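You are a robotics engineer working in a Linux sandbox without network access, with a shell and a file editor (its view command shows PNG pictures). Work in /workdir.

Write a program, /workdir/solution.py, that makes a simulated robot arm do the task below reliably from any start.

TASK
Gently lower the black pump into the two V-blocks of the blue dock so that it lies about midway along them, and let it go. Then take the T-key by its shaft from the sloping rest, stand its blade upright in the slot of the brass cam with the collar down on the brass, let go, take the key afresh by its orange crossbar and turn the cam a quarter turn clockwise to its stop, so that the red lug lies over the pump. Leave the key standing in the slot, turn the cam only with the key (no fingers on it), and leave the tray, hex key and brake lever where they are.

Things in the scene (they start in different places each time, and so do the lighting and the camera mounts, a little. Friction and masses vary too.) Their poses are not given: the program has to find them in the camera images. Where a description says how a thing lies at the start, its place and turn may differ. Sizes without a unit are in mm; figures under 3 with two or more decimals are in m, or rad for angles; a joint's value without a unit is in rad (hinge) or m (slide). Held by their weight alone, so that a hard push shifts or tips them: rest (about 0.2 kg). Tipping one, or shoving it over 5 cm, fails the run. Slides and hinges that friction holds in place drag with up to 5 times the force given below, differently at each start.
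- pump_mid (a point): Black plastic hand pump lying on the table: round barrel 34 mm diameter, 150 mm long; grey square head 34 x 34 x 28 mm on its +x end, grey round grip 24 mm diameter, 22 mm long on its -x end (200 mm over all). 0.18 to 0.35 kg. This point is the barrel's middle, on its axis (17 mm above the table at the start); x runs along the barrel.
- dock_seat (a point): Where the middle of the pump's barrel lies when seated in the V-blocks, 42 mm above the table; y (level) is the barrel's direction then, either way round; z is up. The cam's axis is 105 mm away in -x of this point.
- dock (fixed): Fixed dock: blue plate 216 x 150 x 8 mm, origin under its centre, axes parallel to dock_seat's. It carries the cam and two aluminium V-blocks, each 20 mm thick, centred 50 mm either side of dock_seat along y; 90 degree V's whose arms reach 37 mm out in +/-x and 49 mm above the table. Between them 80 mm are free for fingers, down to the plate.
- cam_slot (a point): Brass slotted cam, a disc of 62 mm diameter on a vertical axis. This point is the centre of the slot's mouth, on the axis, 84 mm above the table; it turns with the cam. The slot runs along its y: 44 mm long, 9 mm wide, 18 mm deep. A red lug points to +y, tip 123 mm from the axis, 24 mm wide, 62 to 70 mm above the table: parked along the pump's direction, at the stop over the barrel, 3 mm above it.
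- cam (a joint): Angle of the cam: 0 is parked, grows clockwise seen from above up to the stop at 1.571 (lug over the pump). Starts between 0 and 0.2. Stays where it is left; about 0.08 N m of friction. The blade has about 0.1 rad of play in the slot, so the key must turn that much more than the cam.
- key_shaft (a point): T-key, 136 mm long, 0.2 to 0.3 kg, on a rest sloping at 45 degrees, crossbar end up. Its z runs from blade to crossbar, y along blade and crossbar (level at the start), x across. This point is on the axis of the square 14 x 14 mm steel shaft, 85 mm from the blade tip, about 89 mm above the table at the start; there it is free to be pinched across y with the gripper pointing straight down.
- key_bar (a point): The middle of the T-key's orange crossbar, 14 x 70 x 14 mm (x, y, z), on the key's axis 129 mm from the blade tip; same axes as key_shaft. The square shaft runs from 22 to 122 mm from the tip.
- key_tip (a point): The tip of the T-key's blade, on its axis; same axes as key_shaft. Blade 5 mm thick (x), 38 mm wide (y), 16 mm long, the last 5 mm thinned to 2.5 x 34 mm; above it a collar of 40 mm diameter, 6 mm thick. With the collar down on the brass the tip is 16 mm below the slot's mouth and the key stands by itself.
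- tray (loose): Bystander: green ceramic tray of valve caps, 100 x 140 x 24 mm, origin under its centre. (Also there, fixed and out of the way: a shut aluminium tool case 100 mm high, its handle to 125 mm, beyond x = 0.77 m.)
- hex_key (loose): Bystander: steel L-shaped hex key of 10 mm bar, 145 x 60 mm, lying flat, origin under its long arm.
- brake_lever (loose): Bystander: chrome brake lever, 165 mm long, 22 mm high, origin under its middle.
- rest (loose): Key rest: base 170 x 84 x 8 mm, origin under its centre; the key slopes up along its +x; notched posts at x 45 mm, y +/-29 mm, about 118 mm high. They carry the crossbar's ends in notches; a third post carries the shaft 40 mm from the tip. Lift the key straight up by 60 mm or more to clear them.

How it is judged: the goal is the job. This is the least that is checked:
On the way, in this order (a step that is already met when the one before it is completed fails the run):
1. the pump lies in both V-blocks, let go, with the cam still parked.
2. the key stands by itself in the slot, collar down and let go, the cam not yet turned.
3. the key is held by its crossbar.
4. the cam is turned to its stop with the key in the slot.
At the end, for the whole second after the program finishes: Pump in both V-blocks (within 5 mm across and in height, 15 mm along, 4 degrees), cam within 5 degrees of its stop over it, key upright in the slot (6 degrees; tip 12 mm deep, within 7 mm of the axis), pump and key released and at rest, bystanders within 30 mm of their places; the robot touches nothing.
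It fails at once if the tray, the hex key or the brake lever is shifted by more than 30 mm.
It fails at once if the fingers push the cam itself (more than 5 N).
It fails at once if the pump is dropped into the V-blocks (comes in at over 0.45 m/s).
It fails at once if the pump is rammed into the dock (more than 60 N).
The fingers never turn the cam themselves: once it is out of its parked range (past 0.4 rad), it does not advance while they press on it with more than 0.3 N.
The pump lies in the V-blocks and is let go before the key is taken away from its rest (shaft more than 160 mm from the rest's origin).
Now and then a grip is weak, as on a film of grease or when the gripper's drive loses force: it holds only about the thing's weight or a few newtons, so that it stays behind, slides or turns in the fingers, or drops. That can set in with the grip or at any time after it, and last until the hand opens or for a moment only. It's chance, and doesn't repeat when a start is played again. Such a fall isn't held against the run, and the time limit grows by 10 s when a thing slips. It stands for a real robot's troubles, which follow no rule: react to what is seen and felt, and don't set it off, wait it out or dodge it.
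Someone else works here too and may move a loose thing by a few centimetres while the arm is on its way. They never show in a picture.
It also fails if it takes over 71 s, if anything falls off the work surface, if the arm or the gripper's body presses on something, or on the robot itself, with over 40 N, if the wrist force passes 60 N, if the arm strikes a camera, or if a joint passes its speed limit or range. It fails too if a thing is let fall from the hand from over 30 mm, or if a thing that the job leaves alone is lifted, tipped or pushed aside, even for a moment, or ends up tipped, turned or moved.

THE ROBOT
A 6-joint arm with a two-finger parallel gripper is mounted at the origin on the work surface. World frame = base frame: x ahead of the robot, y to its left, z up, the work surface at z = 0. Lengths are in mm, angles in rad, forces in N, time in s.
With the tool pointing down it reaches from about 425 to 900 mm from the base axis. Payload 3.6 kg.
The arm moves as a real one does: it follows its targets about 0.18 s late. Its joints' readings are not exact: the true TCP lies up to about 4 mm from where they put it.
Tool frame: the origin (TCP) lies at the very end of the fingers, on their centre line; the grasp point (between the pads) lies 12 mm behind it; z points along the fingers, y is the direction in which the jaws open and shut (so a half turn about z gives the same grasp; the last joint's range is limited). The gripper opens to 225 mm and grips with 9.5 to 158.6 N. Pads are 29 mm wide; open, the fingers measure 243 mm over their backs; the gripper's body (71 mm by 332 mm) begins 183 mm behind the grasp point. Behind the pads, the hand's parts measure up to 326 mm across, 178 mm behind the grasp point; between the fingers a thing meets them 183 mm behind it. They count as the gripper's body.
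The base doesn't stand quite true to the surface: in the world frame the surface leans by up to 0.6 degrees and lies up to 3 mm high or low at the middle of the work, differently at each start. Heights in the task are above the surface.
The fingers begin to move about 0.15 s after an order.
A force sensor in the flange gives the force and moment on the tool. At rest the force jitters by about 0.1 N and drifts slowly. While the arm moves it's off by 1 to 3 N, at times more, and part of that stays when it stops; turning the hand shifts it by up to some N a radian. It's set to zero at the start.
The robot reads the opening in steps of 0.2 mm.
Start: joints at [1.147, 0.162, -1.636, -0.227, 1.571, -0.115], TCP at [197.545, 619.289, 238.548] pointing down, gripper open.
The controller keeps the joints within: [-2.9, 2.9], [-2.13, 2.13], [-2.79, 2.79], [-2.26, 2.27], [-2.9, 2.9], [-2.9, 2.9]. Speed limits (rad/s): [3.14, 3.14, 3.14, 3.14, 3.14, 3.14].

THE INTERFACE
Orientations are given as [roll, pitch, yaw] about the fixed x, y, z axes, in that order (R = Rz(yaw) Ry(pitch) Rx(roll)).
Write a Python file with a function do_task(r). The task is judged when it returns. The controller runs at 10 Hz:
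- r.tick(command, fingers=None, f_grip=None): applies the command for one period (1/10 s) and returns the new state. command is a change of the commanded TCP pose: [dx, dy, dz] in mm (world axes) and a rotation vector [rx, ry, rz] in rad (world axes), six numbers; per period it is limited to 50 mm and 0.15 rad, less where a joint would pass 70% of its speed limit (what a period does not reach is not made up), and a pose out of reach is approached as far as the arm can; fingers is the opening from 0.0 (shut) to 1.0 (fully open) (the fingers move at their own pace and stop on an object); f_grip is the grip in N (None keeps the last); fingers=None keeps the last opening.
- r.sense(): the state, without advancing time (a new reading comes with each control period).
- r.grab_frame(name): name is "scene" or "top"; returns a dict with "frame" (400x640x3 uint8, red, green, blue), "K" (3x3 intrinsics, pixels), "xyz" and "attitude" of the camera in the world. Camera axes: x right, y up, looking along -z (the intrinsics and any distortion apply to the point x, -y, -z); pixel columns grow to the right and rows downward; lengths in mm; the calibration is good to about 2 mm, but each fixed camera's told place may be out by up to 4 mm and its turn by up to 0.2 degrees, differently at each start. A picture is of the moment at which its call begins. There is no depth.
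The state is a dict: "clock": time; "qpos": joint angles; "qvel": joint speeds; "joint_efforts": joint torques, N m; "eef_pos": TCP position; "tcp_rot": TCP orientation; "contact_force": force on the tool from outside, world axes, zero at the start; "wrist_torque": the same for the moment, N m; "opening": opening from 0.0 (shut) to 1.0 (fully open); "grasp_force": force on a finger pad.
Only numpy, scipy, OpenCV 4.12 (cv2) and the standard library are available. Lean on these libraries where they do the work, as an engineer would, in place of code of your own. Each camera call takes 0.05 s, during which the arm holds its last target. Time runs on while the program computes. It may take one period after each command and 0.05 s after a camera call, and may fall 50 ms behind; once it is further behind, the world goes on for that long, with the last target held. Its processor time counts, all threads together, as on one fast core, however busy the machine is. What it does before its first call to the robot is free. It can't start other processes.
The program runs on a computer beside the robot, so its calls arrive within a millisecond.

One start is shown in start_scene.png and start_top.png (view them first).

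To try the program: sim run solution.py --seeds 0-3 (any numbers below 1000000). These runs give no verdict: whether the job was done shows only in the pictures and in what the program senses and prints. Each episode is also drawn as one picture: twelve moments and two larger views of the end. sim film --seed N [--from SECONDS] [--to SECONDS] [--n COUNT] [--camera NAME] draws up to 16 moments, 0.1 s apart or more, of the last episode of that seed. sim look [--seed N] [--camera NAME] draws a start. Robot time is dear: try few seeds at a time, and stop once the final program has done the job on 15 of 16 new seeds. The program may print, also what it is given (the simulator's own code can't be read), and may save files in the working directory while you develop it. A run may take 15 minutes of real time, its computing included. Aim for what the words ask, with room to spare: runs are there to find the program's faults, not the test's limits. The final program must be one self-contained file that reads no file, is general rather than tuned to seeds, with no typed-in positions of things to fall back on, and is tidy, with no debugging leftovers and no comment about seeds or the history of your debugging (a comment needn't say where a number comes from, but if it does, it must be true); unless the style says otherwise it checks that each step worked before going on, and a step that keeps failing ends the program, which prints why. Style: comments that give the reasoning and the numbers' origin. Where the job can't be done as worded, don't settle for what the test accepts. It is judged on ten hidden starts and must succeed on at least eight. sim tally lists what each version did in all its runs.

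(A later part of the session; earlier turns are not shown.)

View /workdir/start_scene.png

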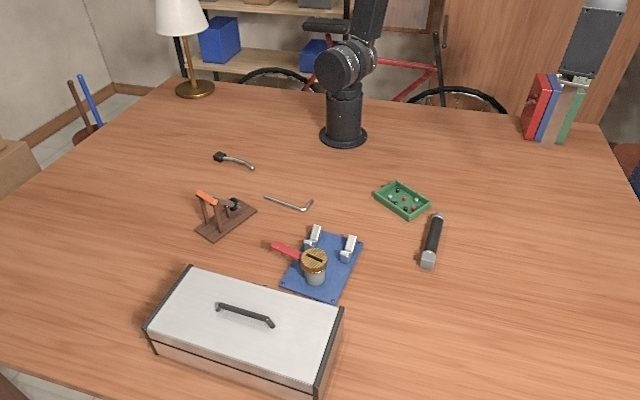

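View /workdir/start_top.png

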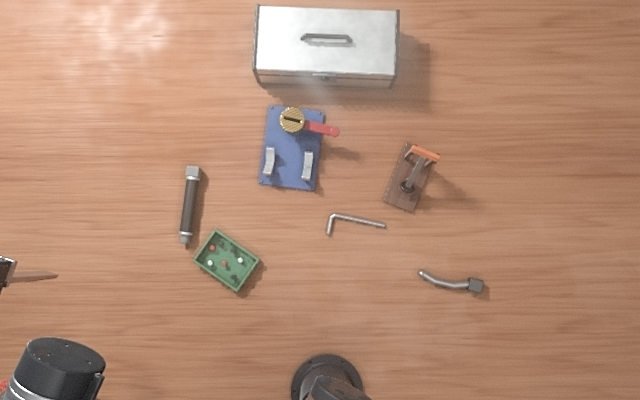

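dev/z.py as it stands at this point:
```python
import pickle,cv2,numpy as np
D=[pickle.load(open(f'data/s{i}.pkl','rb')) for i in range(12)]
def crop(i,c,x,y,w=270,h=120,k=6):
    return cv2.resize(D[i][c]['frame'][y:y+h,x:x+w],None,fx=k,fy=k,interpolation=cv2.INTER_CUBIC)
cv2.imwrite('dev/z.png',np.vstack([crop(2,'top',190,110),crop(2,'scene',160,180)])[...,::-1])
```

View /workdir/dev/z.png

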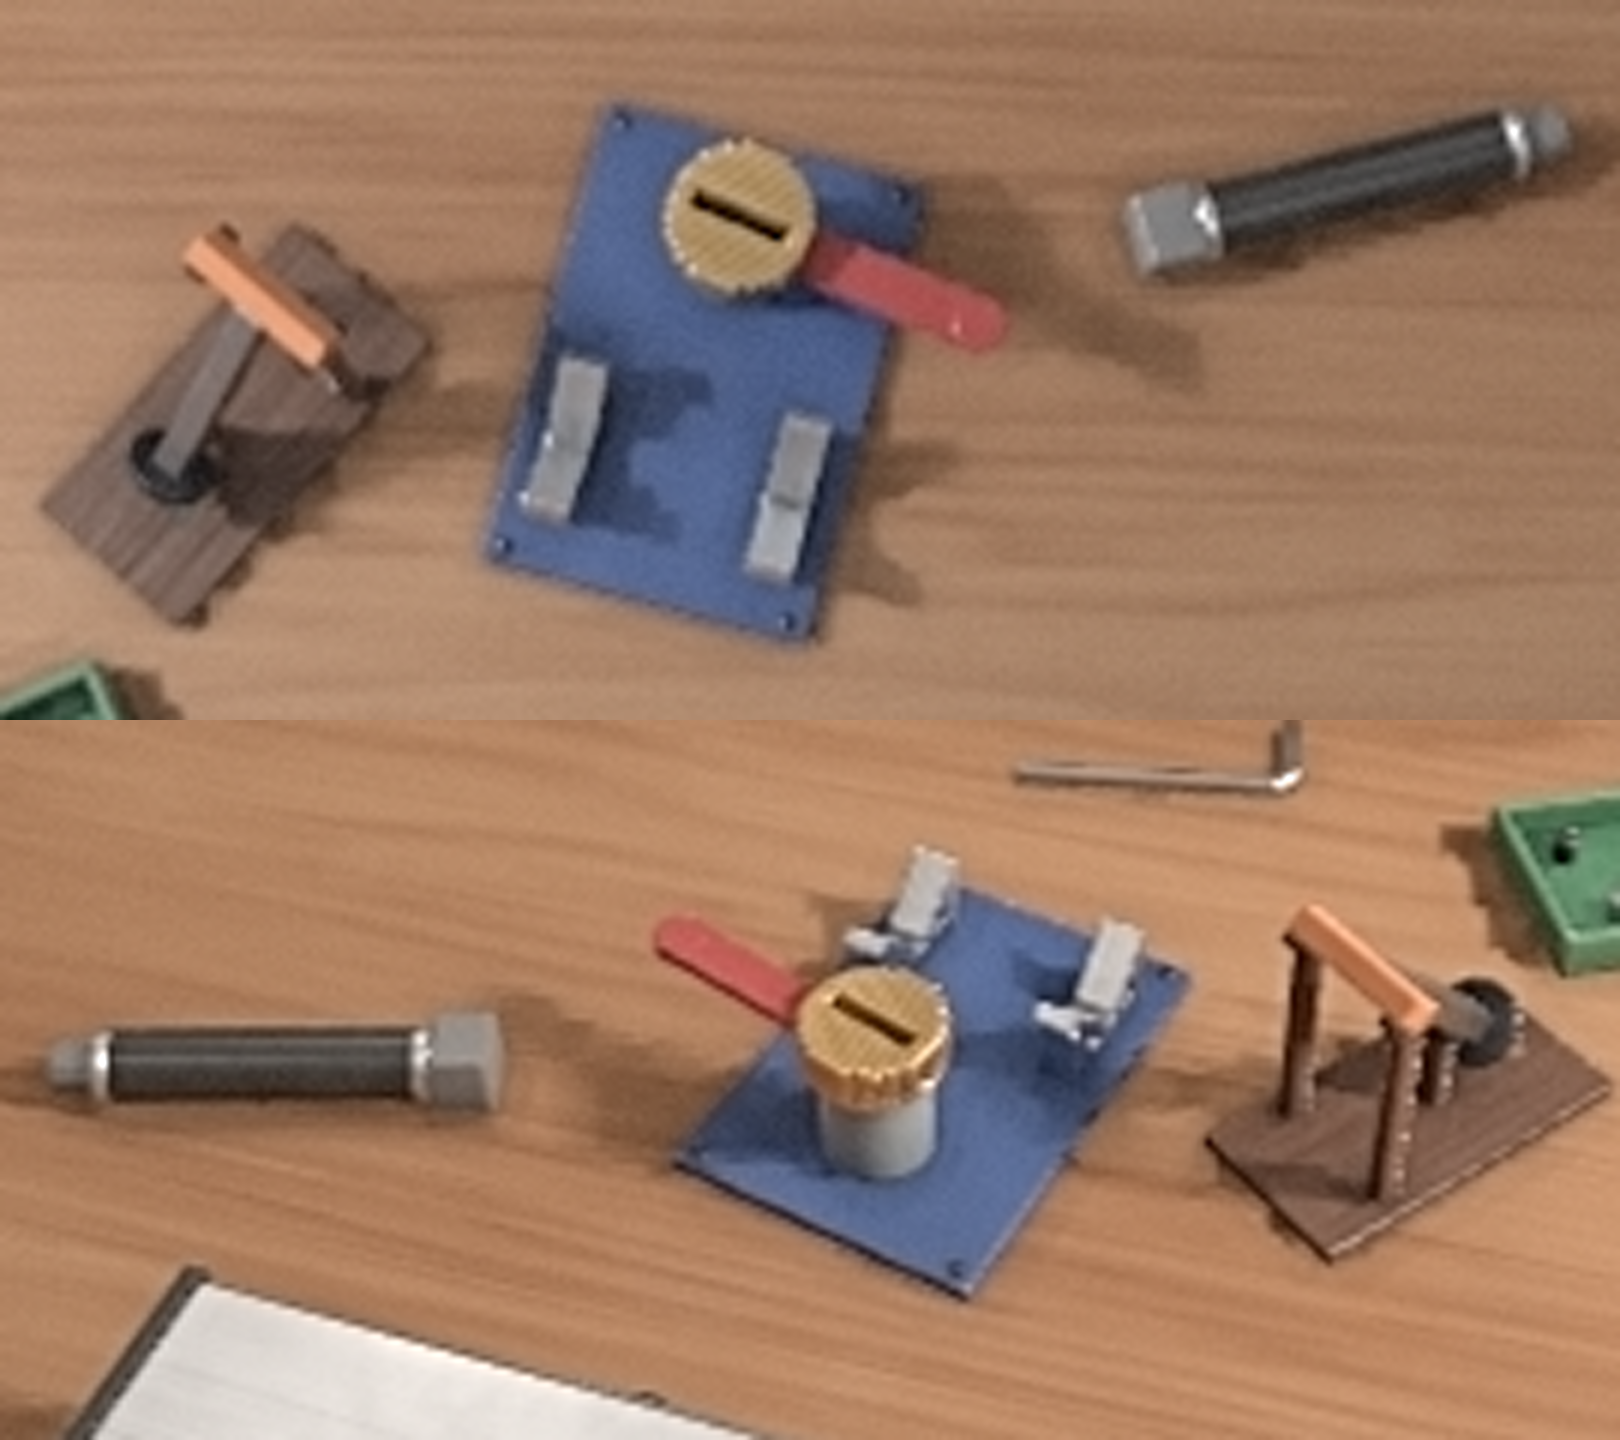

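```bash
cd /workdir; cat > dev/explore.py <<'E'
import numpy as np, pickle
from scipy.spatial.transform import Rotation as Ro
def R(yaw,tilt=0,roll=0): return Ro.from_euler('z',yaw)*Ro.from_euler('y',-tilt)*Ro.from_euler('x',np.pi+roll)
def do_task(r):
    s=r.sense(); p=s['eef_pos'].copy(); Q=Ro.from_euler('xyz',s['tcp_rot']); log=[];pics=[]
    for P,Rr,f,n in [((500,300,200),R(.5),.25,16),((560,150,150),R(0),.25,10),((600,0,200),R(0,.785),.06,15),((600,0,200),R(.45,.785),.06,10),((600,0,200),R(-.5,.785),.06,16),((640,0,230),R(1.57),.2,25),((520,-250,200),R(0),.0,18)]:
        d=np.r_[np.array(P)-p,(Rr*Q.inv()).as_rotvec()]
        u=np.diff((1-np.cos(np.linspace(0,np.pi,n+1)))/2)
        for k in list(u)+[0]*5:
            s=r.tick(d*k,fingers=f); p=p+d[:3]*k; log.append(dict(s,cmd=p.copy()))
        Q=Rr
        print(P,s['eef_pos'].round(1),s['qpos'].round(2),s['contact_force'].round(1),s['wrist_torque'].round(2),s['opening'],s['grasp_force'])
        pics.append(dict(state=s,top=r.grab_frame('top'),scene=r.grab_frame('scene')))
    pickle.dump((log,pics),open('/workdir/data/explore.pkl','wb'))
E
sim run dev/explore.py --seeds 2
cat > dev/z.py <<'E'
import pickle,cv2,numpy as np
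log,P=pickle.load(open('data/explore.pkl','rb'))
cv2.imwrite('dev/z.png',np.vstack([np.hstack([P[i][c]['frame'] for i in I]) for I in((0,1,2),(4,5,6)) for c in('top','scene')])[...,::-1])
for s in log[:24]: print(round(s['clock'],2),s['cmd'].round(1),s['eef_pos'].round(1),round(s['opening']*225,1),s['contact_force'].round(1))
E
python3 dev/z.py
```

View /workdir/dev/z.png

```text
seed 2: ran (16.5 s)
  peaks (forces smoothed over 0.04 s; joint_speed as a share of its limit): {'wrist_N': 3.24, 'joint_speed': 0.69}
  printed:
    (500, 300, 200) [499.5 300.3 200.3] [ 0.41  0.03 -1.9  -0.36  1.57 -0.09] [-1.2 -1.2  0.2] [ 0.02 -0.   -0.02] 0.24976874499688695 0.0
    (560, 150, 150) [560.2 150.6 150.8] [ 0.13  0.08 -2.01 -0.52  1.57  0.13] [-2.2 -1.1  0.7] [ 0.04 -0.   -0.02] 0.24976874499688695 0.0
    (600, 0, 200) [ 5.962e+02 -1.000e-01  2.174e+02] [-0.23  0.32 -2.79 -2.26  1.73 -0.17] [-2.6 -1.2 -0.3] [ 0.04  2.49 -0.01] 0.06008182869340923 0.0
    (600, 0, 200) [5.960e+02 2.000e-01 2.189e+02] [-0.51  0.05 -2.68 -1.64  2.16 -0.81] [-2.1 -1.2 -0.1] [-1.08  2.26 -0.01] 0.06008182869340923 0.0
    (600, 0, 200) [ 5.969e+02 -3.000e-01  2.205e+02] [ 0.13  0.24 -2.66 -1.97  1.17  0.49] [-3.5 -1.1 -0.2] [1.26 2.2  0.  ] 0.06008182869340923 0.0
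    (640, 0, 230) [ 6.369e+02 -1.000e-01  2.508e+02] [-0.09  0.13 -1.64 -0.19  1.53 -1.66] [ 0.2 -0.   0.7] [ 0.18 -0.05  0.02] 0.19998665836520502 0.0
    (520, -250, 200) [ 516.9 -250.1  220.5] [-0.57  0.03 -1.81 -0.23  1.55 -0.57] [-2.4 -0.5  0.3] [ 0.02 -0.18 -0.02] 0.0017166236769545495 0.0
seed 2 drawn, picture: /workdir/pics/film_13_2.png
1 run
0.1 [200.3 615.9 237.7] [197.4 619.  238. ] 225.0 [ 0.1 -0.1 -0.1]
0.2 [208.9 606.9 236.6] [198.6 618.2 237.8] 222.1 [-1.7  2.2  0.7]
0.3 [222.9 592.1 234.8] [203.8 611.6 236.3] 210.3 [-2.4  1.6 -0.3]
0.4 [241.7 572.3 232.5] [214.8 600.8 235.4] 197.0 [-2.4  1.9 -0. ]
0.5 [264.6 548.1 229.6] [230.6 584.9 234. ] 183.7 [-1.9  1.1  0.4]
0.6 [290.8 520.5 226.3] [250.6 564.4 231.7] 170.1 [-2.4  1.5  0.2]
0.7 [319.2 490.6 222.7] [274.3 540.  228.9] 156.6 [-0.5  1.4  0.9]
0.8 [348.7 459.5 219. ] [300.8 512.5 225.7] 143.1 [-1.8  0.5  1.9]
0.9 [378.2 428.4 215.3] [329.1 483.  222.2] 129.6 [-0.5 -0.8  0.9]
1.0 [406.6 398.5 211.7] [358.1 452.6 218.5] 116.1 [-0.9  0.3  1.4]
1.1 [432.8 370.9 208.4] [386.6 422.5 214.8] 102.5 [-0.2 -1.   0.7]
1.2 [455.7 346.7 205.6] [413.6 393.7 211.4] 89.0 [-1.3 -1.4 -1. ]
1.3 [474.5 326.9 203.2] [438.2 367.5 210.6] 75.5 [-0.7 -3.4 -0.2]
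1.4 [488.5 312.1 201.4] [459.7 345.  209.8] 62.0 [ 0.9 -2.6 -0. ]
1.5 [497.1 303.1 200.4] [475.6 326.  206.7] 57.0 [ 1.  -3.  -0.4]
1.6 [500. 300. 200.] [486.3 312.1 203.3] 56.4 [ 0.4 -2.1  0.1]
1.7 [500. 300. 200.] [492.2 304.1 200.1] 56.2 [-0.3 -2.5 -1.3]
1.8 [500. 300. 200.] [496.1 301.2 199.6] 56.2 [-1.  -1.6  0.2]
1.9 [500. 300. 200.] [498.2 300.5 200. ] 56.2 [-1.1 -1.1  0.6]
2.0 [500. 300. 200.] [499.1 300.3 200.2] 56.2 [-1.2 -0.7 -0.2]
2.1 [500. 300. 200.] [499.5 300.3 200.3] 56.2 [-1.2 -1.2  0.2]
2.3 [501.5 296.3 198.8] [500.1 300.1 200.4] 56.2 [-1.6 -0.4  0. ]
2.4 [505.7 285.7 195.2] [502.2 298.3 201. ] 56.2 [-2.7  0.5  0.1]
2.5 [512.4 269.1 189.7] [507.6 292.6 201.5] 56.2 [-1.4  1.1  2.7]
```

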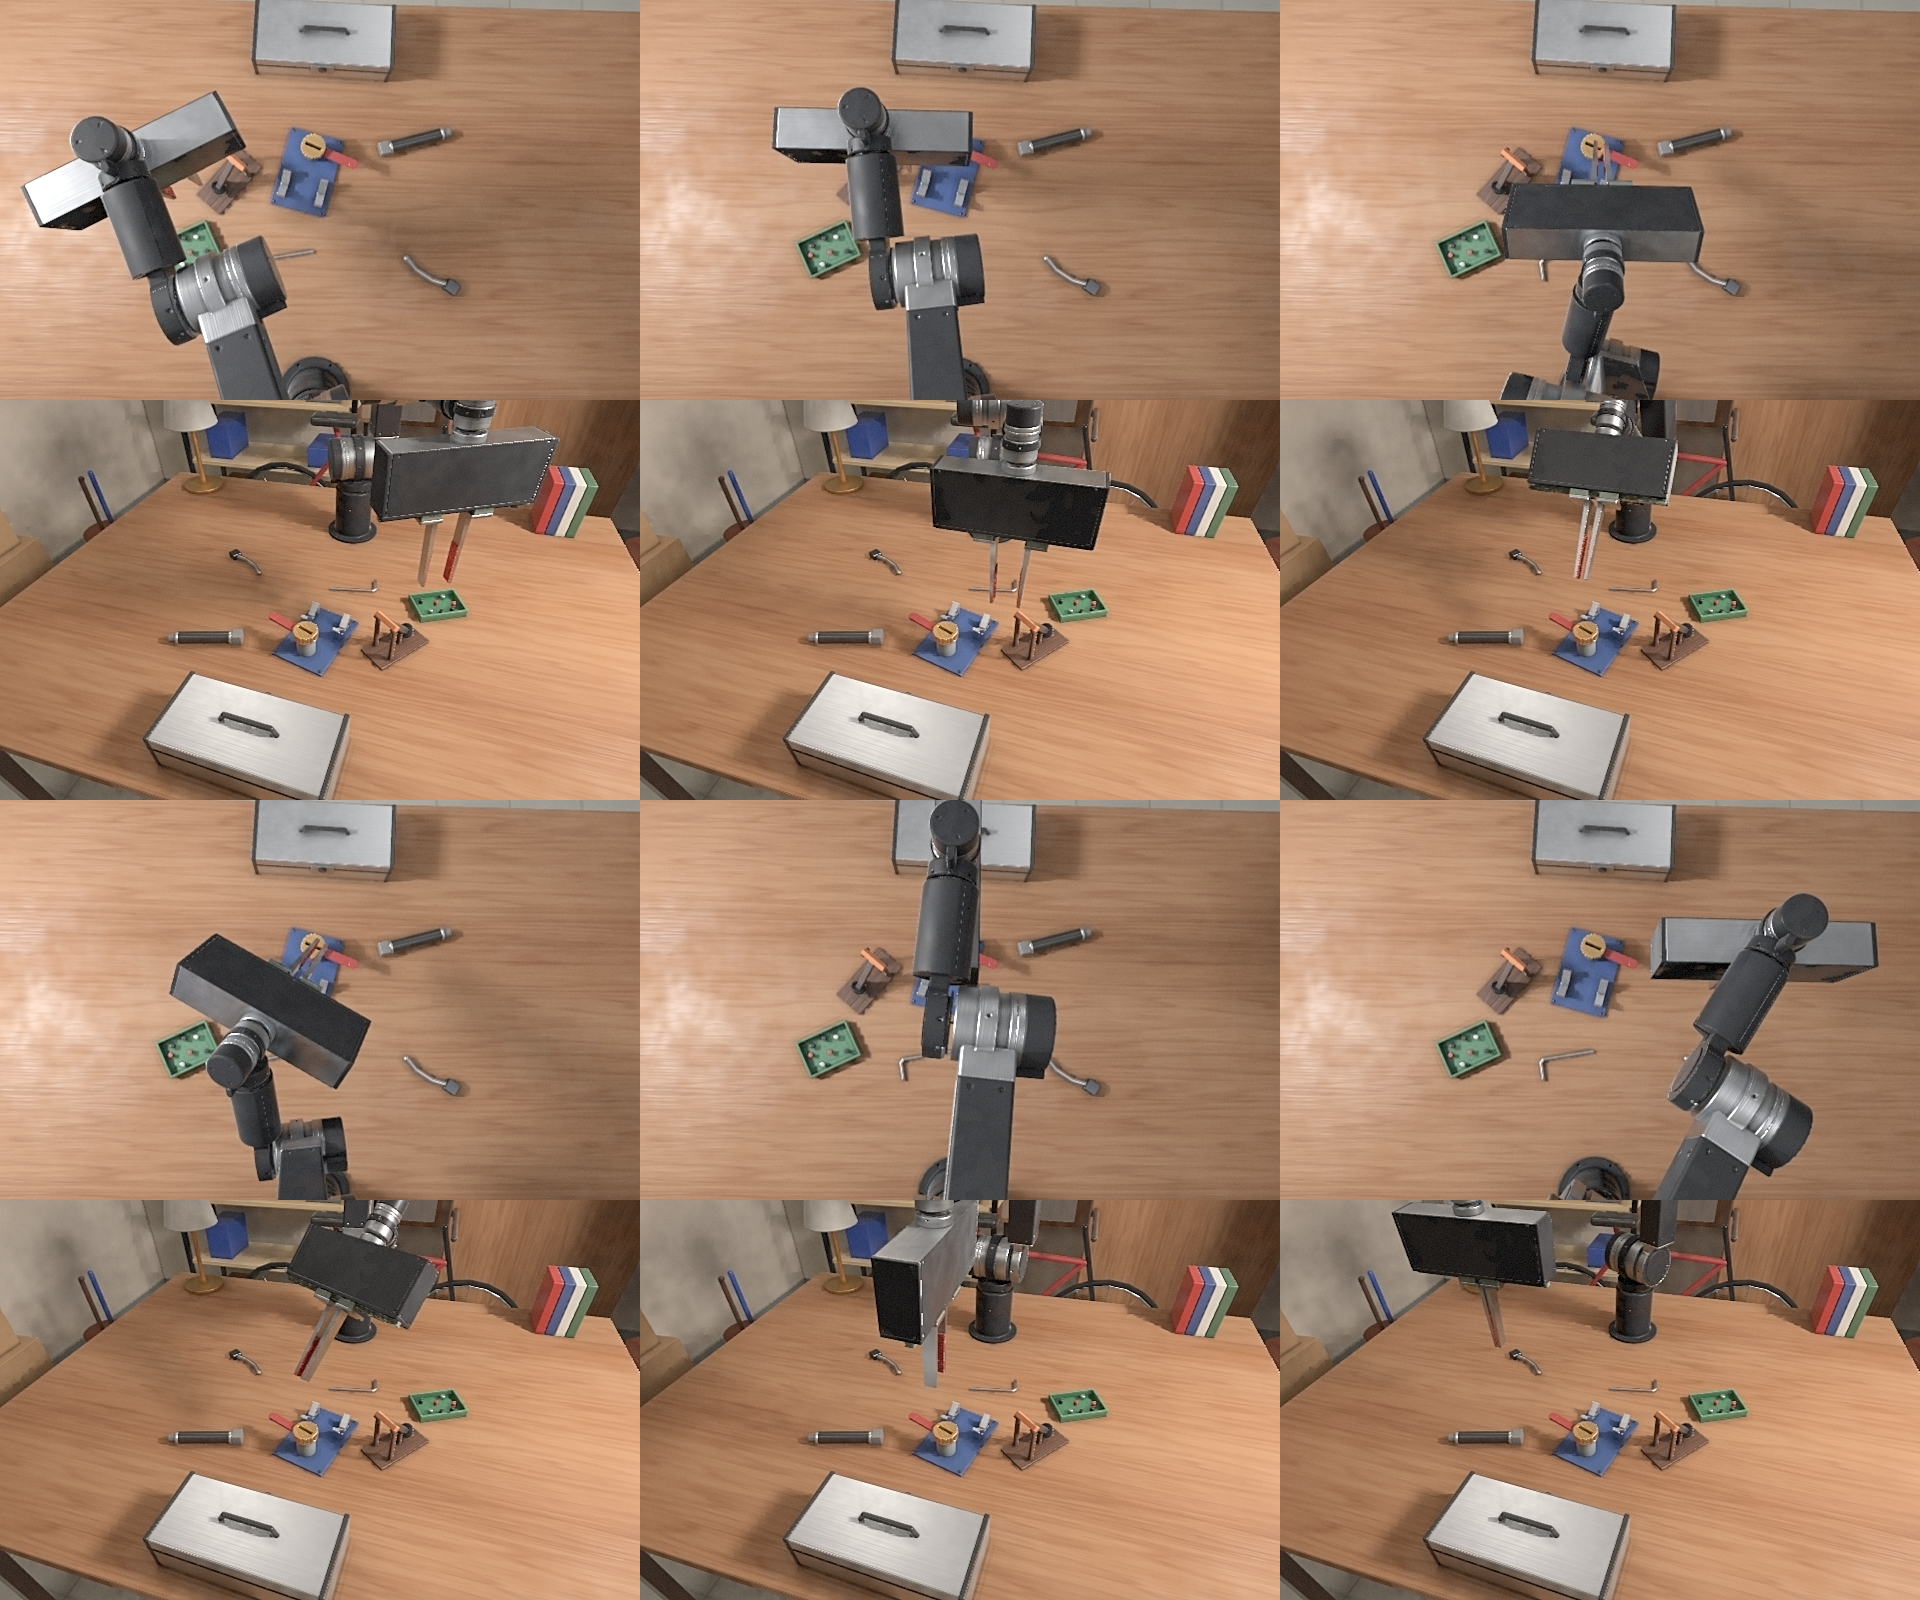

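```bash
cd /workdir; cat > dev/kin.py <<'E'
import pickle,numpy as np
from scipy.spatial.transform import Rotation as Ro
from scipy.optimize import least_squares
np.set_printoptions(suppress=True,precision=3,linewidth=150)
log,P=pickle.load(open('data/explore.pkl','rb'))
q=np.array([s['qpos'] for s in log]);p=np.array([s['eef_pos'] for s in log]);R=Ro.from_euler('xyz',[s['tcp_rot'] for s in log])
import itertools
# reference: q=(0,0,-pi/2,0,pi/2,0): tool down
q0=np.array([0,0,-np.pi/2,0,np.pi/2,0])
best=[]
for s2,s5,s6 in itertools.product((1,-1),repeat=3):
    ax=np.array([[0,0,1],[0,s2,0],[0,-s2,0],[0,s2,0],[s5,0,0],[0,0,s6]],float)
    Q=Ro.identity(len(q));Qs=[]
    for i in range(6): Q=Q*Ro.from_rotvec(np.outer(q[:,i]-q0[i],ax[i]));Qs.append(Q.as_matrix())
    E=Q.inv()*R; e=(E*E.mean().inv()).magnitude().max()
    print(s2,s5,s6,e,E.mean().as_euler('xyz'))
    if e<.02:
        cols=[Qs[0][:,:,2],Qs[0][:,:,0],Qs[0][:,:,1],Qs[1][:,:,0],Qs[1][:,:,2],Qs[2][:,:,0],Qs[2][:,:,2],Qs[3][:,:,0],Qs[3][:,:,2],Qs[4][:,:,1],Qs[4][:,:,2],Qs[5][:,:,0],Qs[5][:,:,1]]
        A=np.stack([c.ravel() for c in cols],1);x=np.linalg.lstsq(A,p.ravel(),rcond=None)[0]
        print(x,np.abs(A@x-p.ravel()).max())
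E
python3 dev/kin.py
```

```text
1 1 1 2.836483048625489 [-3.142  0.     0.485]
1 1 -1 6.659942309735479e-16 [3.142 0.    0.   ]
[ 279.9    -0.     74.79    0.    429.4   344.54   -0.    240.9    -0.     -0.   -387.78    0.     -0.  ] 7.673861546209082e-13
1 -1 1 2.8577531863307177 [-3.051 -0.022  0.468]
1 -1 -1 1.0812341826196095 [-3.097 -0.101 -0.002]
-1 1 1 2.697175591938851 [ 2.912 -0.594  0.72 ]
-1 1 -1 1.0461567924780124 [ 3.053 -0.447  0.061]
-1 -1 1 2.8432208553037053 [ 3.04  -0.681  0.539]
-1 -1 -1 0.9247348036426357 [ 3.1   -0.581  0.012]
```

```bash
cd /workdir; cat > dev/reach.py <<'E'
import pickle,numpy as np,cv2
from scipy.spatial.transform import Rotation as Ro
np.set_printoptions(suppress=True,precision=2,linewidth=170)
def rot(a,t): return Ro.from_euler(a,t).as_matrix()
LIM=np.array([2.9,2.13,2.79,2.26,2.9,2.9])
def ik(p,R):
    W=p-387.78*R[:,2]; r=np.hypot(*W[:2]); q1=np.arctan2(W[1],W[0])-np.arcsin(74.79/r)
    ph,a,m6=Ro.from_matrix(rot('z',-q1)@R@rot('x',np.pi)).as_euler('YXZ')
    x=np.sqrt(r*r-74.79**2)-240.9*np.cos(ph); z=W[2]-279.9+240.9*np.sin(ph)
    c=(x*x+z*z-429.4**2-344.54**2)/(2*429.4*344.54)
    if abs(c)>1: return np.full(6,9.)
    e=np.arccos(c); q2=np.arctan2(x,z)-np.arctan2(344.54*np.sin(e),429.4+344.54*c)
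    return np.array([q1,q2,-e,ph-q2-e+np.pi/2,a+np.pi/2,-m6])
log,P=pickle.load(open('data/explore.pkl','rb'))
print(max(np.abs(ik(s['eef_pos'],rot('xyz',s['tcp_rot']))-s['qpos']).max() for s in log))
def back(c,uv,z):
    K=c['K'];d=rot('xyz',c['attitude'])@np.array([(uv[0]-K[0,2])/K[0,0],-(uv[1]-K[1,2])/K[1,1],-1]);return c['xyz']+d*(z-c['xyz'][2])/d[2]
def marg(cam,yaw,al,s=75):
    R=rot('z',yaw)@rot('y',-np.radians(al))@rot('x',np.pi)
    m=9
    for h in(0,15,30):
        q=ik(cam+[0,0,s-16+h]+12*R[:,2],R); m=min(m,(LIM-abs(q)).min(),-q[2])
    return max(m,-1)
if __name__=='__main__':
  for i in range(12):
    c=pickle.load(open(f'data/s{i}.pkl','rb'))['top'];h=cv2.cvtColor(c['frame'],cv2.COLOR_RGB2HSV)
    def cen(m):
        n,l,st,ce=cv2.connectedComponentsWithStats(m.astype('u1'));return ce[1+st[1:,4].argmax()]
    cam=back(c,cen((h[...,0]>16)&(h[...,0]<28)&(h[...,1]>90)),84); lug=back(c,cen(((h[...,0]>172)|(h[...,0]<3))&(h[...,1]>90)),70)
    yaw=np.arctan2(*(lug-cam)[1::-1])+np.pi/2
    print(i,cam,round(yaw,2),'A',np.array([marg(cam,yaw,a) for a in(25,30,35,40,45)]),'B',np.array([marg(cam,yaw+np.pi,a) for a in(25,30,35,40,45)]))
  for x in(540,560,580,600,620,650,680):
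    print(x,[max([a for a in range(15,50) if marg(np.array([x,0,84.]),y,a)>.06]) for y in np.arange(-.6,.41,.1)])
E
python3 dev/reach.py
cat > dev/z.py <<'E'
import pickle,cv2,numpy as np
log,P=pickle.load(open('data/explore.pkl','rb'))
def crop(i,c,x,y,w=90,h=110,k=5):
    return cv2.resize(P[i][c]['frame'][y:y+h,x:x+w],None,fx=k,fy=k,interpolation=cv2.INTER_CUBIC)
cv2.imwrite('dev/z.png',np.hstack([crop(0,'scene',400,95),crop(1,'scene',325,115),crop(2,'scene',265,85),crop(5,'scene',250,95)])[...,::-1])
E
python3 dev/z.py
```

View /workdir/dev/z.png

```text
2.220446049250313e-15
0 [642.95  32.05  84.  ] -0.41 A [ 0.41  0.34  0.28  0.05 -0.2 ] B [ 0.01 -0.01 -0.03 -0.05 -1.  ]
1 [712.27 -15.88  84.  ] 0.05 A [ 0.55  0.47  0.32  0.07 -0.18] B [-0.11 -0.12 -1.   -1.   -1.  ]
2 [633.61  13.02  84.  ] -0.38 A [ 0.37  0.3   0.23 -0.04 -0.3 ] B [-0.04 -0.05 -0.07 -0.08 -1.  ]
3 [565.3  -11.69  84.  ] -0.08 A [ 0.15  0.05 -0.13 -0.6  -1.  ] B [-0.19 -0.19 -0.2  -0.2  -0.21]
4 [657.59 -47.56  84.  ] -0.43 A [ 0.44  0.36  0.27  0.01 -0.25] B [-0.06 -0.07 -0.09 -1.   -1.  ]
5 [663.34 -39.66  84.  ] -0.25 A [ 0.42  0.34  0.21 -0.07 -0.34] B [-0.18 -0.19 -0.19 -1.   -1.  ]
6 [532.45 -83.42  84.  ] 0.0 A [ 0.09 -0.02 -0.14 -0.8  -1.  ] B [-0.03 -0.05 -0.07 -0.08 -0.1 ]
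7 [652.44 117.35  84.  ] -0.33 A [ 0.48  0.41  0.35  0.16 -0.08] B [ 0.05  0.03  0.   -0.02 -1.  ]
8 [588.23  44.23  84.  ] 0.06 A [ 0.21  0.12 -0.02 -0.42 -0.79] B [-0.16 -0.17 -0.17 -0.18 -0.19]
9 [694.92  13.31  84.  ] -0.0 A [ 0.5   0.42  0.26  0.   -0.26] B [-0.18 -0.18 -1.   -1.   -1.  ]
10 [640.86 -10.05  84.  ] -0.36 A [ 0.38  0.3   0.22 -0.06 -0.33] B [-0.08 -0.09 -0.1  -0.12 -1.  ]
11 [ 576.4  -130.83   84.  ] -0.38 A [ 0.22  0.13 -0.02 -0.39 -0.75] B [-0.22 -0.22 -0.22 -0.23 -0.23]
540 [33, 30, 28, 27, 26, 26, 26, 26, 26, 27, 29]
560 [38, 34, 32, 30, 29, 28, 28, 28, 29, 30, 31]
580 [40, 37, 35, 34, 32, 32, 31, 31, 32, 33, 35]
600 [41, 38, 36, 35, 34, 34, 34, 34, 36, 37, 39]
620 [42, 39, 37, 36, 35, 35, 35, 35, 36, 38, 41]
650 [43, 41, 39, 37, 36, 36, 36, 37, 38, 39, 42]
680 [45, 42, 40, 39, 38, 38, 38, 38, 39, 41, 43]
```

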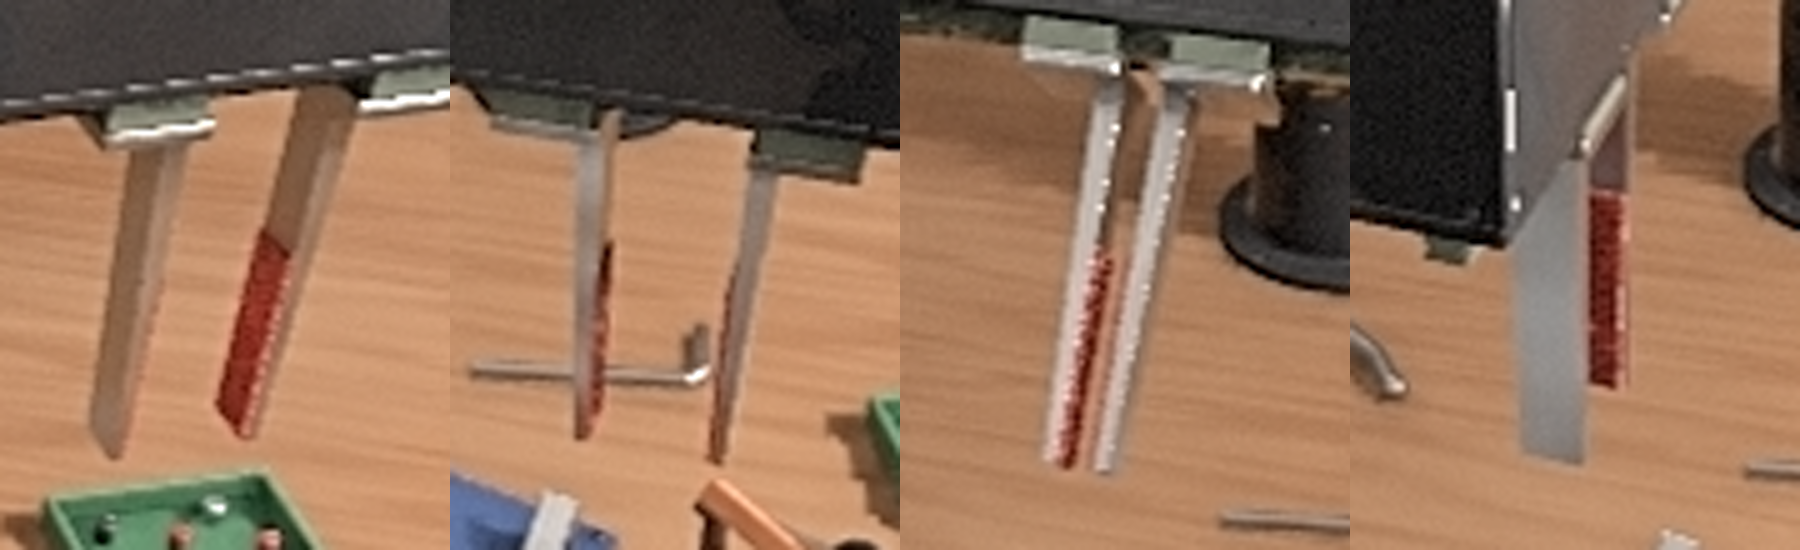

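```bash
cd /workdir; cat > dev/p1_geom.py <<'E'
import itertools

import cv2
import numpy as np
from scipy.spatial import ConvexHull
from scipy.spatial.transform import Rotation

cv2.setNumThreads(1)  # the processor time of all threads is charged, so threads gain nothing

UP = np.array([0.0, 0.0, 1.0])


class Failed(Exception):
    """A step cannot be completed: the program ends and prints the reason."""


class Retry(Exception):
    """This attempt at a step went wrong, but the step may be tried again."""


# ------------------------------------------------------------------ poses (4 x 4, mm and rad)

def pose(xyz=(0, 0, 0), yaw=0.0, pitch=0.0, roll=0.0):
    T = np.eye(4)
    T[:3, :3] = Rotation.from_euler("xyz", [roll, pitch, yaw]).as_matrix()
    T[:3, 3] = xyz
    return T


def moved(T, shift=(0, 0, 0), turn=(0, 0, 0)):
    """T shifted, and turned about its own origin, both in world axes."""
    out = T.copy()
    out[:3, :3] = Rotation.from_rotvec(turn).as_matrix() @ T[:3, :3]
    out[:3, 3] += shift
    return out


def difference(A, B):
    """The shift and the turn that take pose A to pose B."""
    return B[:3, 3] - A[:3, 3], Rotation.from_matrix(B[:3, :3] @ A[:3, :3].T).as_rotvec()


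def apply(T, points):
    return np.asarray(points, float) @ T[:3, :3].T + T[:3, 3]


def heading(v):
    return np.arctan2(v[1], v[0])


def wrap(angle, period=2 * np.pi):
    return (angle + period / 2) % period - period / 2


inv, norm = np.linalg.inv, np.linalg.norm

# ------------------------------------------------------------------ the arm's kinematics

# Link lengths: a least-squares fit to the controller's own joint and TCP readings.
SHOULDER, SIDE, UPPER, FORE, WRIST, TOOL = 279.9, 74.79, 429.4, 344.54, 240.9, 387.78
JOINT_RANGE = np.array([2.9, 2.13, 2.79, 2.26, 2.9, 2.9])
STROKE = 225.0


def joints(T):
    """Joint angles for a TCP pose, on the branch the arm starts in; NaN if it is too far."""
    w = T[:3, 3] - TOOL * T[:3, 2]
    out = np.sqrt(max(w[0] ** 2 + w[1] ** 2 - SIDE ** 2, 0.0))
    q1 = heading(w) - np.arctan2(SIDE, out)
    local = pose(yaw=-q1) @ T @ pose(roll=np.pi)
    dip, swing, spin = Rotation.from_matrix(local[:3, :3]).as_euler("YXZ")
    x, z = out - WRIST * np.cos(dip), w[2] - SHOULDER + WRIST * np.sin(dip)
    cos_elbow = (x * x + z * z - UPPER ** 2 - FORE ** 2) / (2 * UPPER * FORE)
    if abs(cos_elbow) > 0.98:  # keeps 0.2 rad away from the stretched elbow's singularity
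        return np.full(6, np.nan)
    elbow = np.arccos(cos_elbow)
    q2 = np.arctan2(x, z) - np.arctan2(FORE * np.sin(elbow), UPPER + FORE * cos_elbow)
    return np.array([q1, q2, -elbow, dip - q2 - elbow + np.pi / 2, swing + np.pi / 2, -spin])


def joint_room(*poses):
    """The least distance of any joint from its limit over the poses; negative if out of reach."""
    room = JOINT_RANGE - np.abs([joints(T) for T in poses])
    return np.nan_to_num(room, nan=-1.0).min()


# ------------------------------------------------------------------ shapes

class Part:
    """A convex solid. `cue` names the colour map in which it stands out from its background."""

    def __init__(self, corners, cue=None):
        self.corners = np.array(corners, float)
        self.planes = np.unique(ConvexHull(self.corners).equations.round(6), axis=0)
        self.cue = cue

    def at(self, T):
        return Part(apply(T, self.corners), self.cue)

    def hides(self, eye, points):
        """Which of the sight lines from the eye to the points pass through this solid."""
        normals, offsets = self.planes[:, :3], self.planes[:, 3]
        rate = (points - eye) @ normals.T + 1e-9
        t = -(normals @ eye + offsets) / rate
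        enter = np.where(rate < 0, t, 0.0).max(axis=1)
        leave = np.where(rate > 0, t, 1.0).min(axis=1)
        return enter < np.minimum(leave, 1.0)


def box(x, y, z, cue=None):
    """Each extent is a (low, high) pair, or one number for a width centred on zero."""
    spans = [(-e / 2, e / 2) if np.isscalar(e) else e for e in (x, y, z)]
    return Part(list(itertools.product(*spans)), cue)


def rod(diameter, low, high, cue=None):
    """A cylinder along z."""
    ring = np.linspace(0, 2 * np.pi, 20, endpoint=False)
    return Part([(diameter / 2 * np.cos(a), diameter / 2 * np.sin(a), z)
                 for a in ring for z in (low, high)], cue)


# Sizes are those of the task; the few it does not give were measured in the camera pictures.
ALONG_X = pose(pitch=np.pi / 2)
PUMP = [rod(34, -75, 75, "grey").at(ALONG_X), box((75, 103), 34, 34, "grey"),
        rod(24, -97, -75, "grey").at(ALONG_X)]

# The key's origin is key_shaft, 85 mm from the tip.
TIP, COLLAR, BAR = -85.0, -66.0, 44.0
BLADE_LENGTH = 16.0
KEY = [box(14, 70, (BAR - 7, BAR + 7), "orange"), rod(40, COLLAR - 3, COLLAR + 3, "dark"),
       box(14, 14, (COLLAR + 3, BAR - 7)), box(4, 37, (TIP, COLLAR - 3))]

# On the rest the crossbar is over the posts at x = 45, and key_shaft 89 mm up.
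KEY_ON_REST = pose((45 - BAR * np.sqrt(0.5), 0, 89), pitch=np.pi / 4)
REST = [box(170, 84, (0, 8), "dark")] + [
    box((39, 51), (y - 5, y + 5), (8, 108), "dark") for y in (-29, 29)]
LOADED_REST = REST + [part.at(KEY_ON_REST) for part in KEY]

# The dock's frame is put on the table under the cam's axis, with the axes of dock_seat.
MOUTH = 84.0
SEAT = np.array([105.0, 0.0, 42.0])
CAM_STOP = 1.571
PLATE = box((-48, 168), 150, (0, 8), "blue")
V_BLOCKS = [box((68, 142), (y - 10, y + 10), (8, 49)) for y in (-50, 50)]
COLUMN = rod(52, 8, 62)
CAM = [box(9, 44, (MOUTH, MOUTH + 0.2), "dark"), rod(62, 62, MOUTH, "yellow"),
       Part([(x, y, z) for z in (62, 70) for x, y in
             [(-12, 28), (12, 28)] + [(12 * np.cos(a), 111 + 12 * np.sin(a))
                                      for a in np.linspace(0, np.pi, 7)]], "red")]


def finger_parts(gap):
    """Both fingers in the tool frame; their taper was measured in the camera pictures."""
    sections = ((0, 29, 6.5), (-185, 34, 14))  # z, width, thickness
    return [Part([(x * width / 2, side * (gap / 2 + y * thick), z)
                  for z, width, thick in sections for x in (-1, 1) for y in (0, 1)])
            for side in (-1, 1)]


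HAND_BODY = box(75, 336, (-335, -185))


def arm_parts(q, tcp):
    """Generous solids round the gripper's body and the links, to tell what they hide."""
    shoulder = pose((0, 0, SHOULDER), yaw=q[0]) @ pose(pitch=q[1])
    elbow = shoulder @ pose((0, SIDE, UPPER), pitch=-q[2])
    wrist = elbow @ pose((0, 0, FORE), pitch=q[3])
    return [(HAND_BODY, tcp), (LINKS[0], np.eye(4)), (LINKS[1], shoulder), (LINKS[2], elbow),
            (LINKS[3], wrist), (LINKS[4], tcp)]


LINKS = [rod(190, 0, 360), box(150, (-90, 190), (-75, UPPER + 70)),
         box(110, (-135, 20), (-60, FORE + 55)), rod(90, -50, WRIST), rod(90, -TOOL - 70, -335)]


def placed(parts, T):
    return [(part, T) for part in parts]


E
cat > dev/p2_vis.py <<'E'
# ------------------------------------------------------------------ pictures and outline fitting

class View:
    """One picture with its camera geometry and colour maps."""

    def __init__(self, shot, trim, blockers):
        self.K = np.asarray(shot["K"], float)
        self.eye = np.asarray(shot["xyz"], float)
        told = Rotation.from_euler("xyz", shot["attitude"]).as_matrix()
        self.R = trim @ told @ np.diag([1.0, -1.0, -1.0])
        self.blockers = blockers
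        # The table fills most of the picture; scaling its median to one fixed wood colour
        # takes out the changing brightness and tint of the light.
        frame = shot["frame"]
        wood = np.median(frame[120::4, ::4].reshape(-1, 3), axis=0)
        self.rgb = frame.astype(np.float32) * (np.array([180, 130, 100]) / wood).astype(np.float32)
        red, green, blue = cv2.split(self.rgb)
        total = red + green + blue + 30
        self.cues = {"dark": 1 - total / 440, "grey": -3 * np.abs(red - blue) / total,
                     "blue": 2 * (blue - red) / total, "red": 3 * (red - green) / total,
                     "yellow": 3 * (2 * green - red - blue) / total, "orange": (red - blue) / 100}

    def project(self, points):
        local = (np.asarray(points, float) - self.eye) @ self.R
        return local[..., :2] / local[..., 2:] * self.K[0, 0] + self.K[:2, 2]

    def ray(self, pixels):
        flat = (np.asarray(pixels, float) - self.K[:2, 2]) / self.K[0, 0]
        rays = np.concatenate([flat, np.ones_like(flat[..., :1])], axis=-1) @ self.R.T
        return rays / norm(rays, axis=-1, keepdims=True)

    def on_level(self, pixels, z):
        rays = self.ray(pixels)
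        return self.eye + rays * (z - self.eye[2]) / rays[..., 2:]

    def visible(self, points, solids=()):
        pixels = self.project(points)
        seen = np.all((pixels > 3) & (pixels < np.array(self.rgb.shape[1::-1]) - 4), axis=1)
        for part, T in [*solids, *self.blockers]:
            back = inv(T)
            seen &= ~part.hides(apply(back, self.eye), apply(back, points))
        return seen

    def blobs(self, mask, least, most):
        """Pixel lists of the mask's connected patches with an area in the given range."""
        count, labels, stats, _ = cv2.connectedComponentsWithStats(mask.astype(np.uint8))
        return [np.argwhere(labels[y:y + h, x:x + w] == i)[:, ::-1] + (x, y)
                for i, (x, y, w, h, area) in enumerate(stats) if i and least <= area <= most]


def sample(image, pixels):
    pixels = pixels.astype(np.float32)
    return cv2.remap(image, pixels[..., 0], pixels[..., 1], cv2.INTER_CUBIC,
                     borderMode=cv2.BORDER_REPLICATE)


def outline(view, parts, T, others):
    """Visible points of the parts' outlines, 1.5 pixels apart: places, outward normals, part numbers."""
    points, normals, owner = [], [], []
    for number, part in enumerate(parts):
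        corners = apply(T, part.corners)
        pixels = view.project(corners)
        loop = cv2.convexHull(pixels.astype(np.float32), returnPoints=False).ravel()
        loop = np.append(loop, loop[0])
        sides = np.diff(pixels[loop], axis=0)
        lengths = norm(sides, axis=1) + 1e-9
        run = np.append(0, np.cumsum(lengths))
        at = np.arange(0.75, run[-1], 1.5)
        side = np.searchsorted(run, at) - 1
        points.append(np.column_stack([np.interp(at, run, c) for c in corners[loop].T]))
        normals.append(sides[side, ::-1] * (1, -1) / lengths[side, None])
        owner.append(np.full(len(at), number))
    points, normals, owner = map(np.concatenate, (points, normals, owner))
    # Tested 0.3 mm outside the outline, so that a part does not hide its own edge.
    seen = view.visible(points + 0.3 * normals @ view.R[:, :2].T, [*placed(parts, T), *others])
    return points[seen], normals[seen], owner[seen]


def edge_offsets(view, pixels, normals, cues, reach):
    """Distance along each normal to the best edge within `reach` pixels, and that edge's weight."""
    steps = np.arange(-reach - 1.5, reach + 1.6, 0.5)
    lines = pixels[:, None] + steps[:, None] * normals[:, None]
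    colour = sample(view.rgb, lines)
    slope = norm(colour[:, 3:-1] - colour[:, 1:-3], axis=2)
    steps = steps[2:-2]
    merit = slope / (slope + 40)  # saturates, so that glints do not outbid plain edges
    for cue in set(cues) - {None}:
        rows = cues == cue
        level = sample(view.cues[cue], lines[rows])
        merit[rows] *= np.clip((level[:, :-4] - level[:, 4:]) / 0.15, 0, 1)
    left, middle, right = slope[:, :-2], slope[:, 1:-1], slope[:, 2:]
    steps, merit = steps[1:-1], merit[:, 1:-1] * ((middle >= left) & (middle > right))
    best = np.arange(len(pixels)), (merit * np.exp(-0.5 * (steps / reach) ** 2)).argmax(axis=1)
    between = 0.25 * (right - left)[best] / np.maximum((2 * middle - left - right)[best], 1e-3)
    return steps[best[1]] + np.clip(between, -0.25, 0.25), np.clip(4 * (merit[best] - 0.25), 0, 1)


def fit(views, parts, guess, spread, others=(), axes=np.eye(3), reaches=(5, 3, 2, 1.5)):
    """Pull the parts' outlines onto the edges in the pictures (robust Gauss-Newton).

    `spread` is how far the guess may be out: three shifts and three turns, along `axes`.
    Returns the pose and, for each part, the share of its visible outline that lies on an edge.
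    """
    T = guess
    cues = np.array([part.cue for part in parts], object)
    basis = np.kron(np.eye(2), axes) * np.asarray(spread, float)
    state = np.zeros(6)
    for reach in reaches:
        found = []
        for view in views:
            points, normals, owner = outline(view, parts, T, others)
            if len(points):
                depth = (points - view.eye) @ view.R[:, 2]
                pixels = view.project(points)
                slant = np.sum(normals * (pixels - view.K[:2, 2]), axis=1)
                push = np.column_stack([normals * view.K[0, 0], -slant]) @ view.R.T / depth[:, None]
                rows = np.hstack([push, np.cross(points - T[:3, 3], push)]) @ basis
                found.append((rows, owner, *edge_offsets(view, pixels, normals, cues[owner], reach)))
        if not found:
            return guess, np.zeros(len(parts))
        rows, owner, offsets, trust = map(np.concatenate, zip(*found))
        step = np.zeros(6)
        for scale in (reach, reach / 2, reach / 3, reach / 4):
            weighted = rows.T * trust / (1 + ((offsets - rows @ step) / scale) ** 2)
            step = np.linalg.solve(weighted @ rows + np.eye(6), weighted @ offsets - state)
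        state += step
        T = moved(guess, *np.split(basis @ state, 2))
    hits = trust * (np.abs(offsets - rows @ step) < 0.8)
    return T, np.bincount(owner, hits, len(parts)) / np.maximum(np.bincount(owner, None, len(parts)), 8)


E
cat > dev/t1.py <<'E'
exec(open('dev/p1_geom.py').read()+open('dev/p2_vis.py').read())
import pickle,time
np.set_printoptions(suppress=True,precision=2,linewidth=170)
D=[pickle.load(open(f'data/s{i}.pkl','rb')) for i in range(12)]
rows=[]
for i in (0,1,5,6,8,11):
  row=[]
  for c,sl in(('top',np.s_[60:260,100:540]),('scene',np.s_[130:330,100:540])):
    v=View(D[i][c],np.eye(3),[]); q=v.cues
    m=np.zeros((400,640,3),'u1')+100
    m[(q['grey']>-.2)]=(200,200,200)
    m[(q['dark']>.3)&(q['grey']>-.2)]=(0,0,0)
    m[q['blue']>.15]=(0,0,255); m[(q['red']>.55)&(q['yellow']<-.45)]=(255,0,0); m[(q['yellow']>.03)&(q['orange']>.5)]=(255,255,0)
    m[(q['orange']>1.1)&(q['yellow']>-.45)&(q['yellow']<-.03)]=(255,128,0)
    row+= [np.clip(v.rgb,0,255).astype('u1')[sl],m[sl]]
  rows.append(np.hstack(row))
cv2.imwrite('dev/z.png',np.vstack(rows)[...,::-1])
E
python3 dev/t1.py
```

View /workdir/dev/z.png

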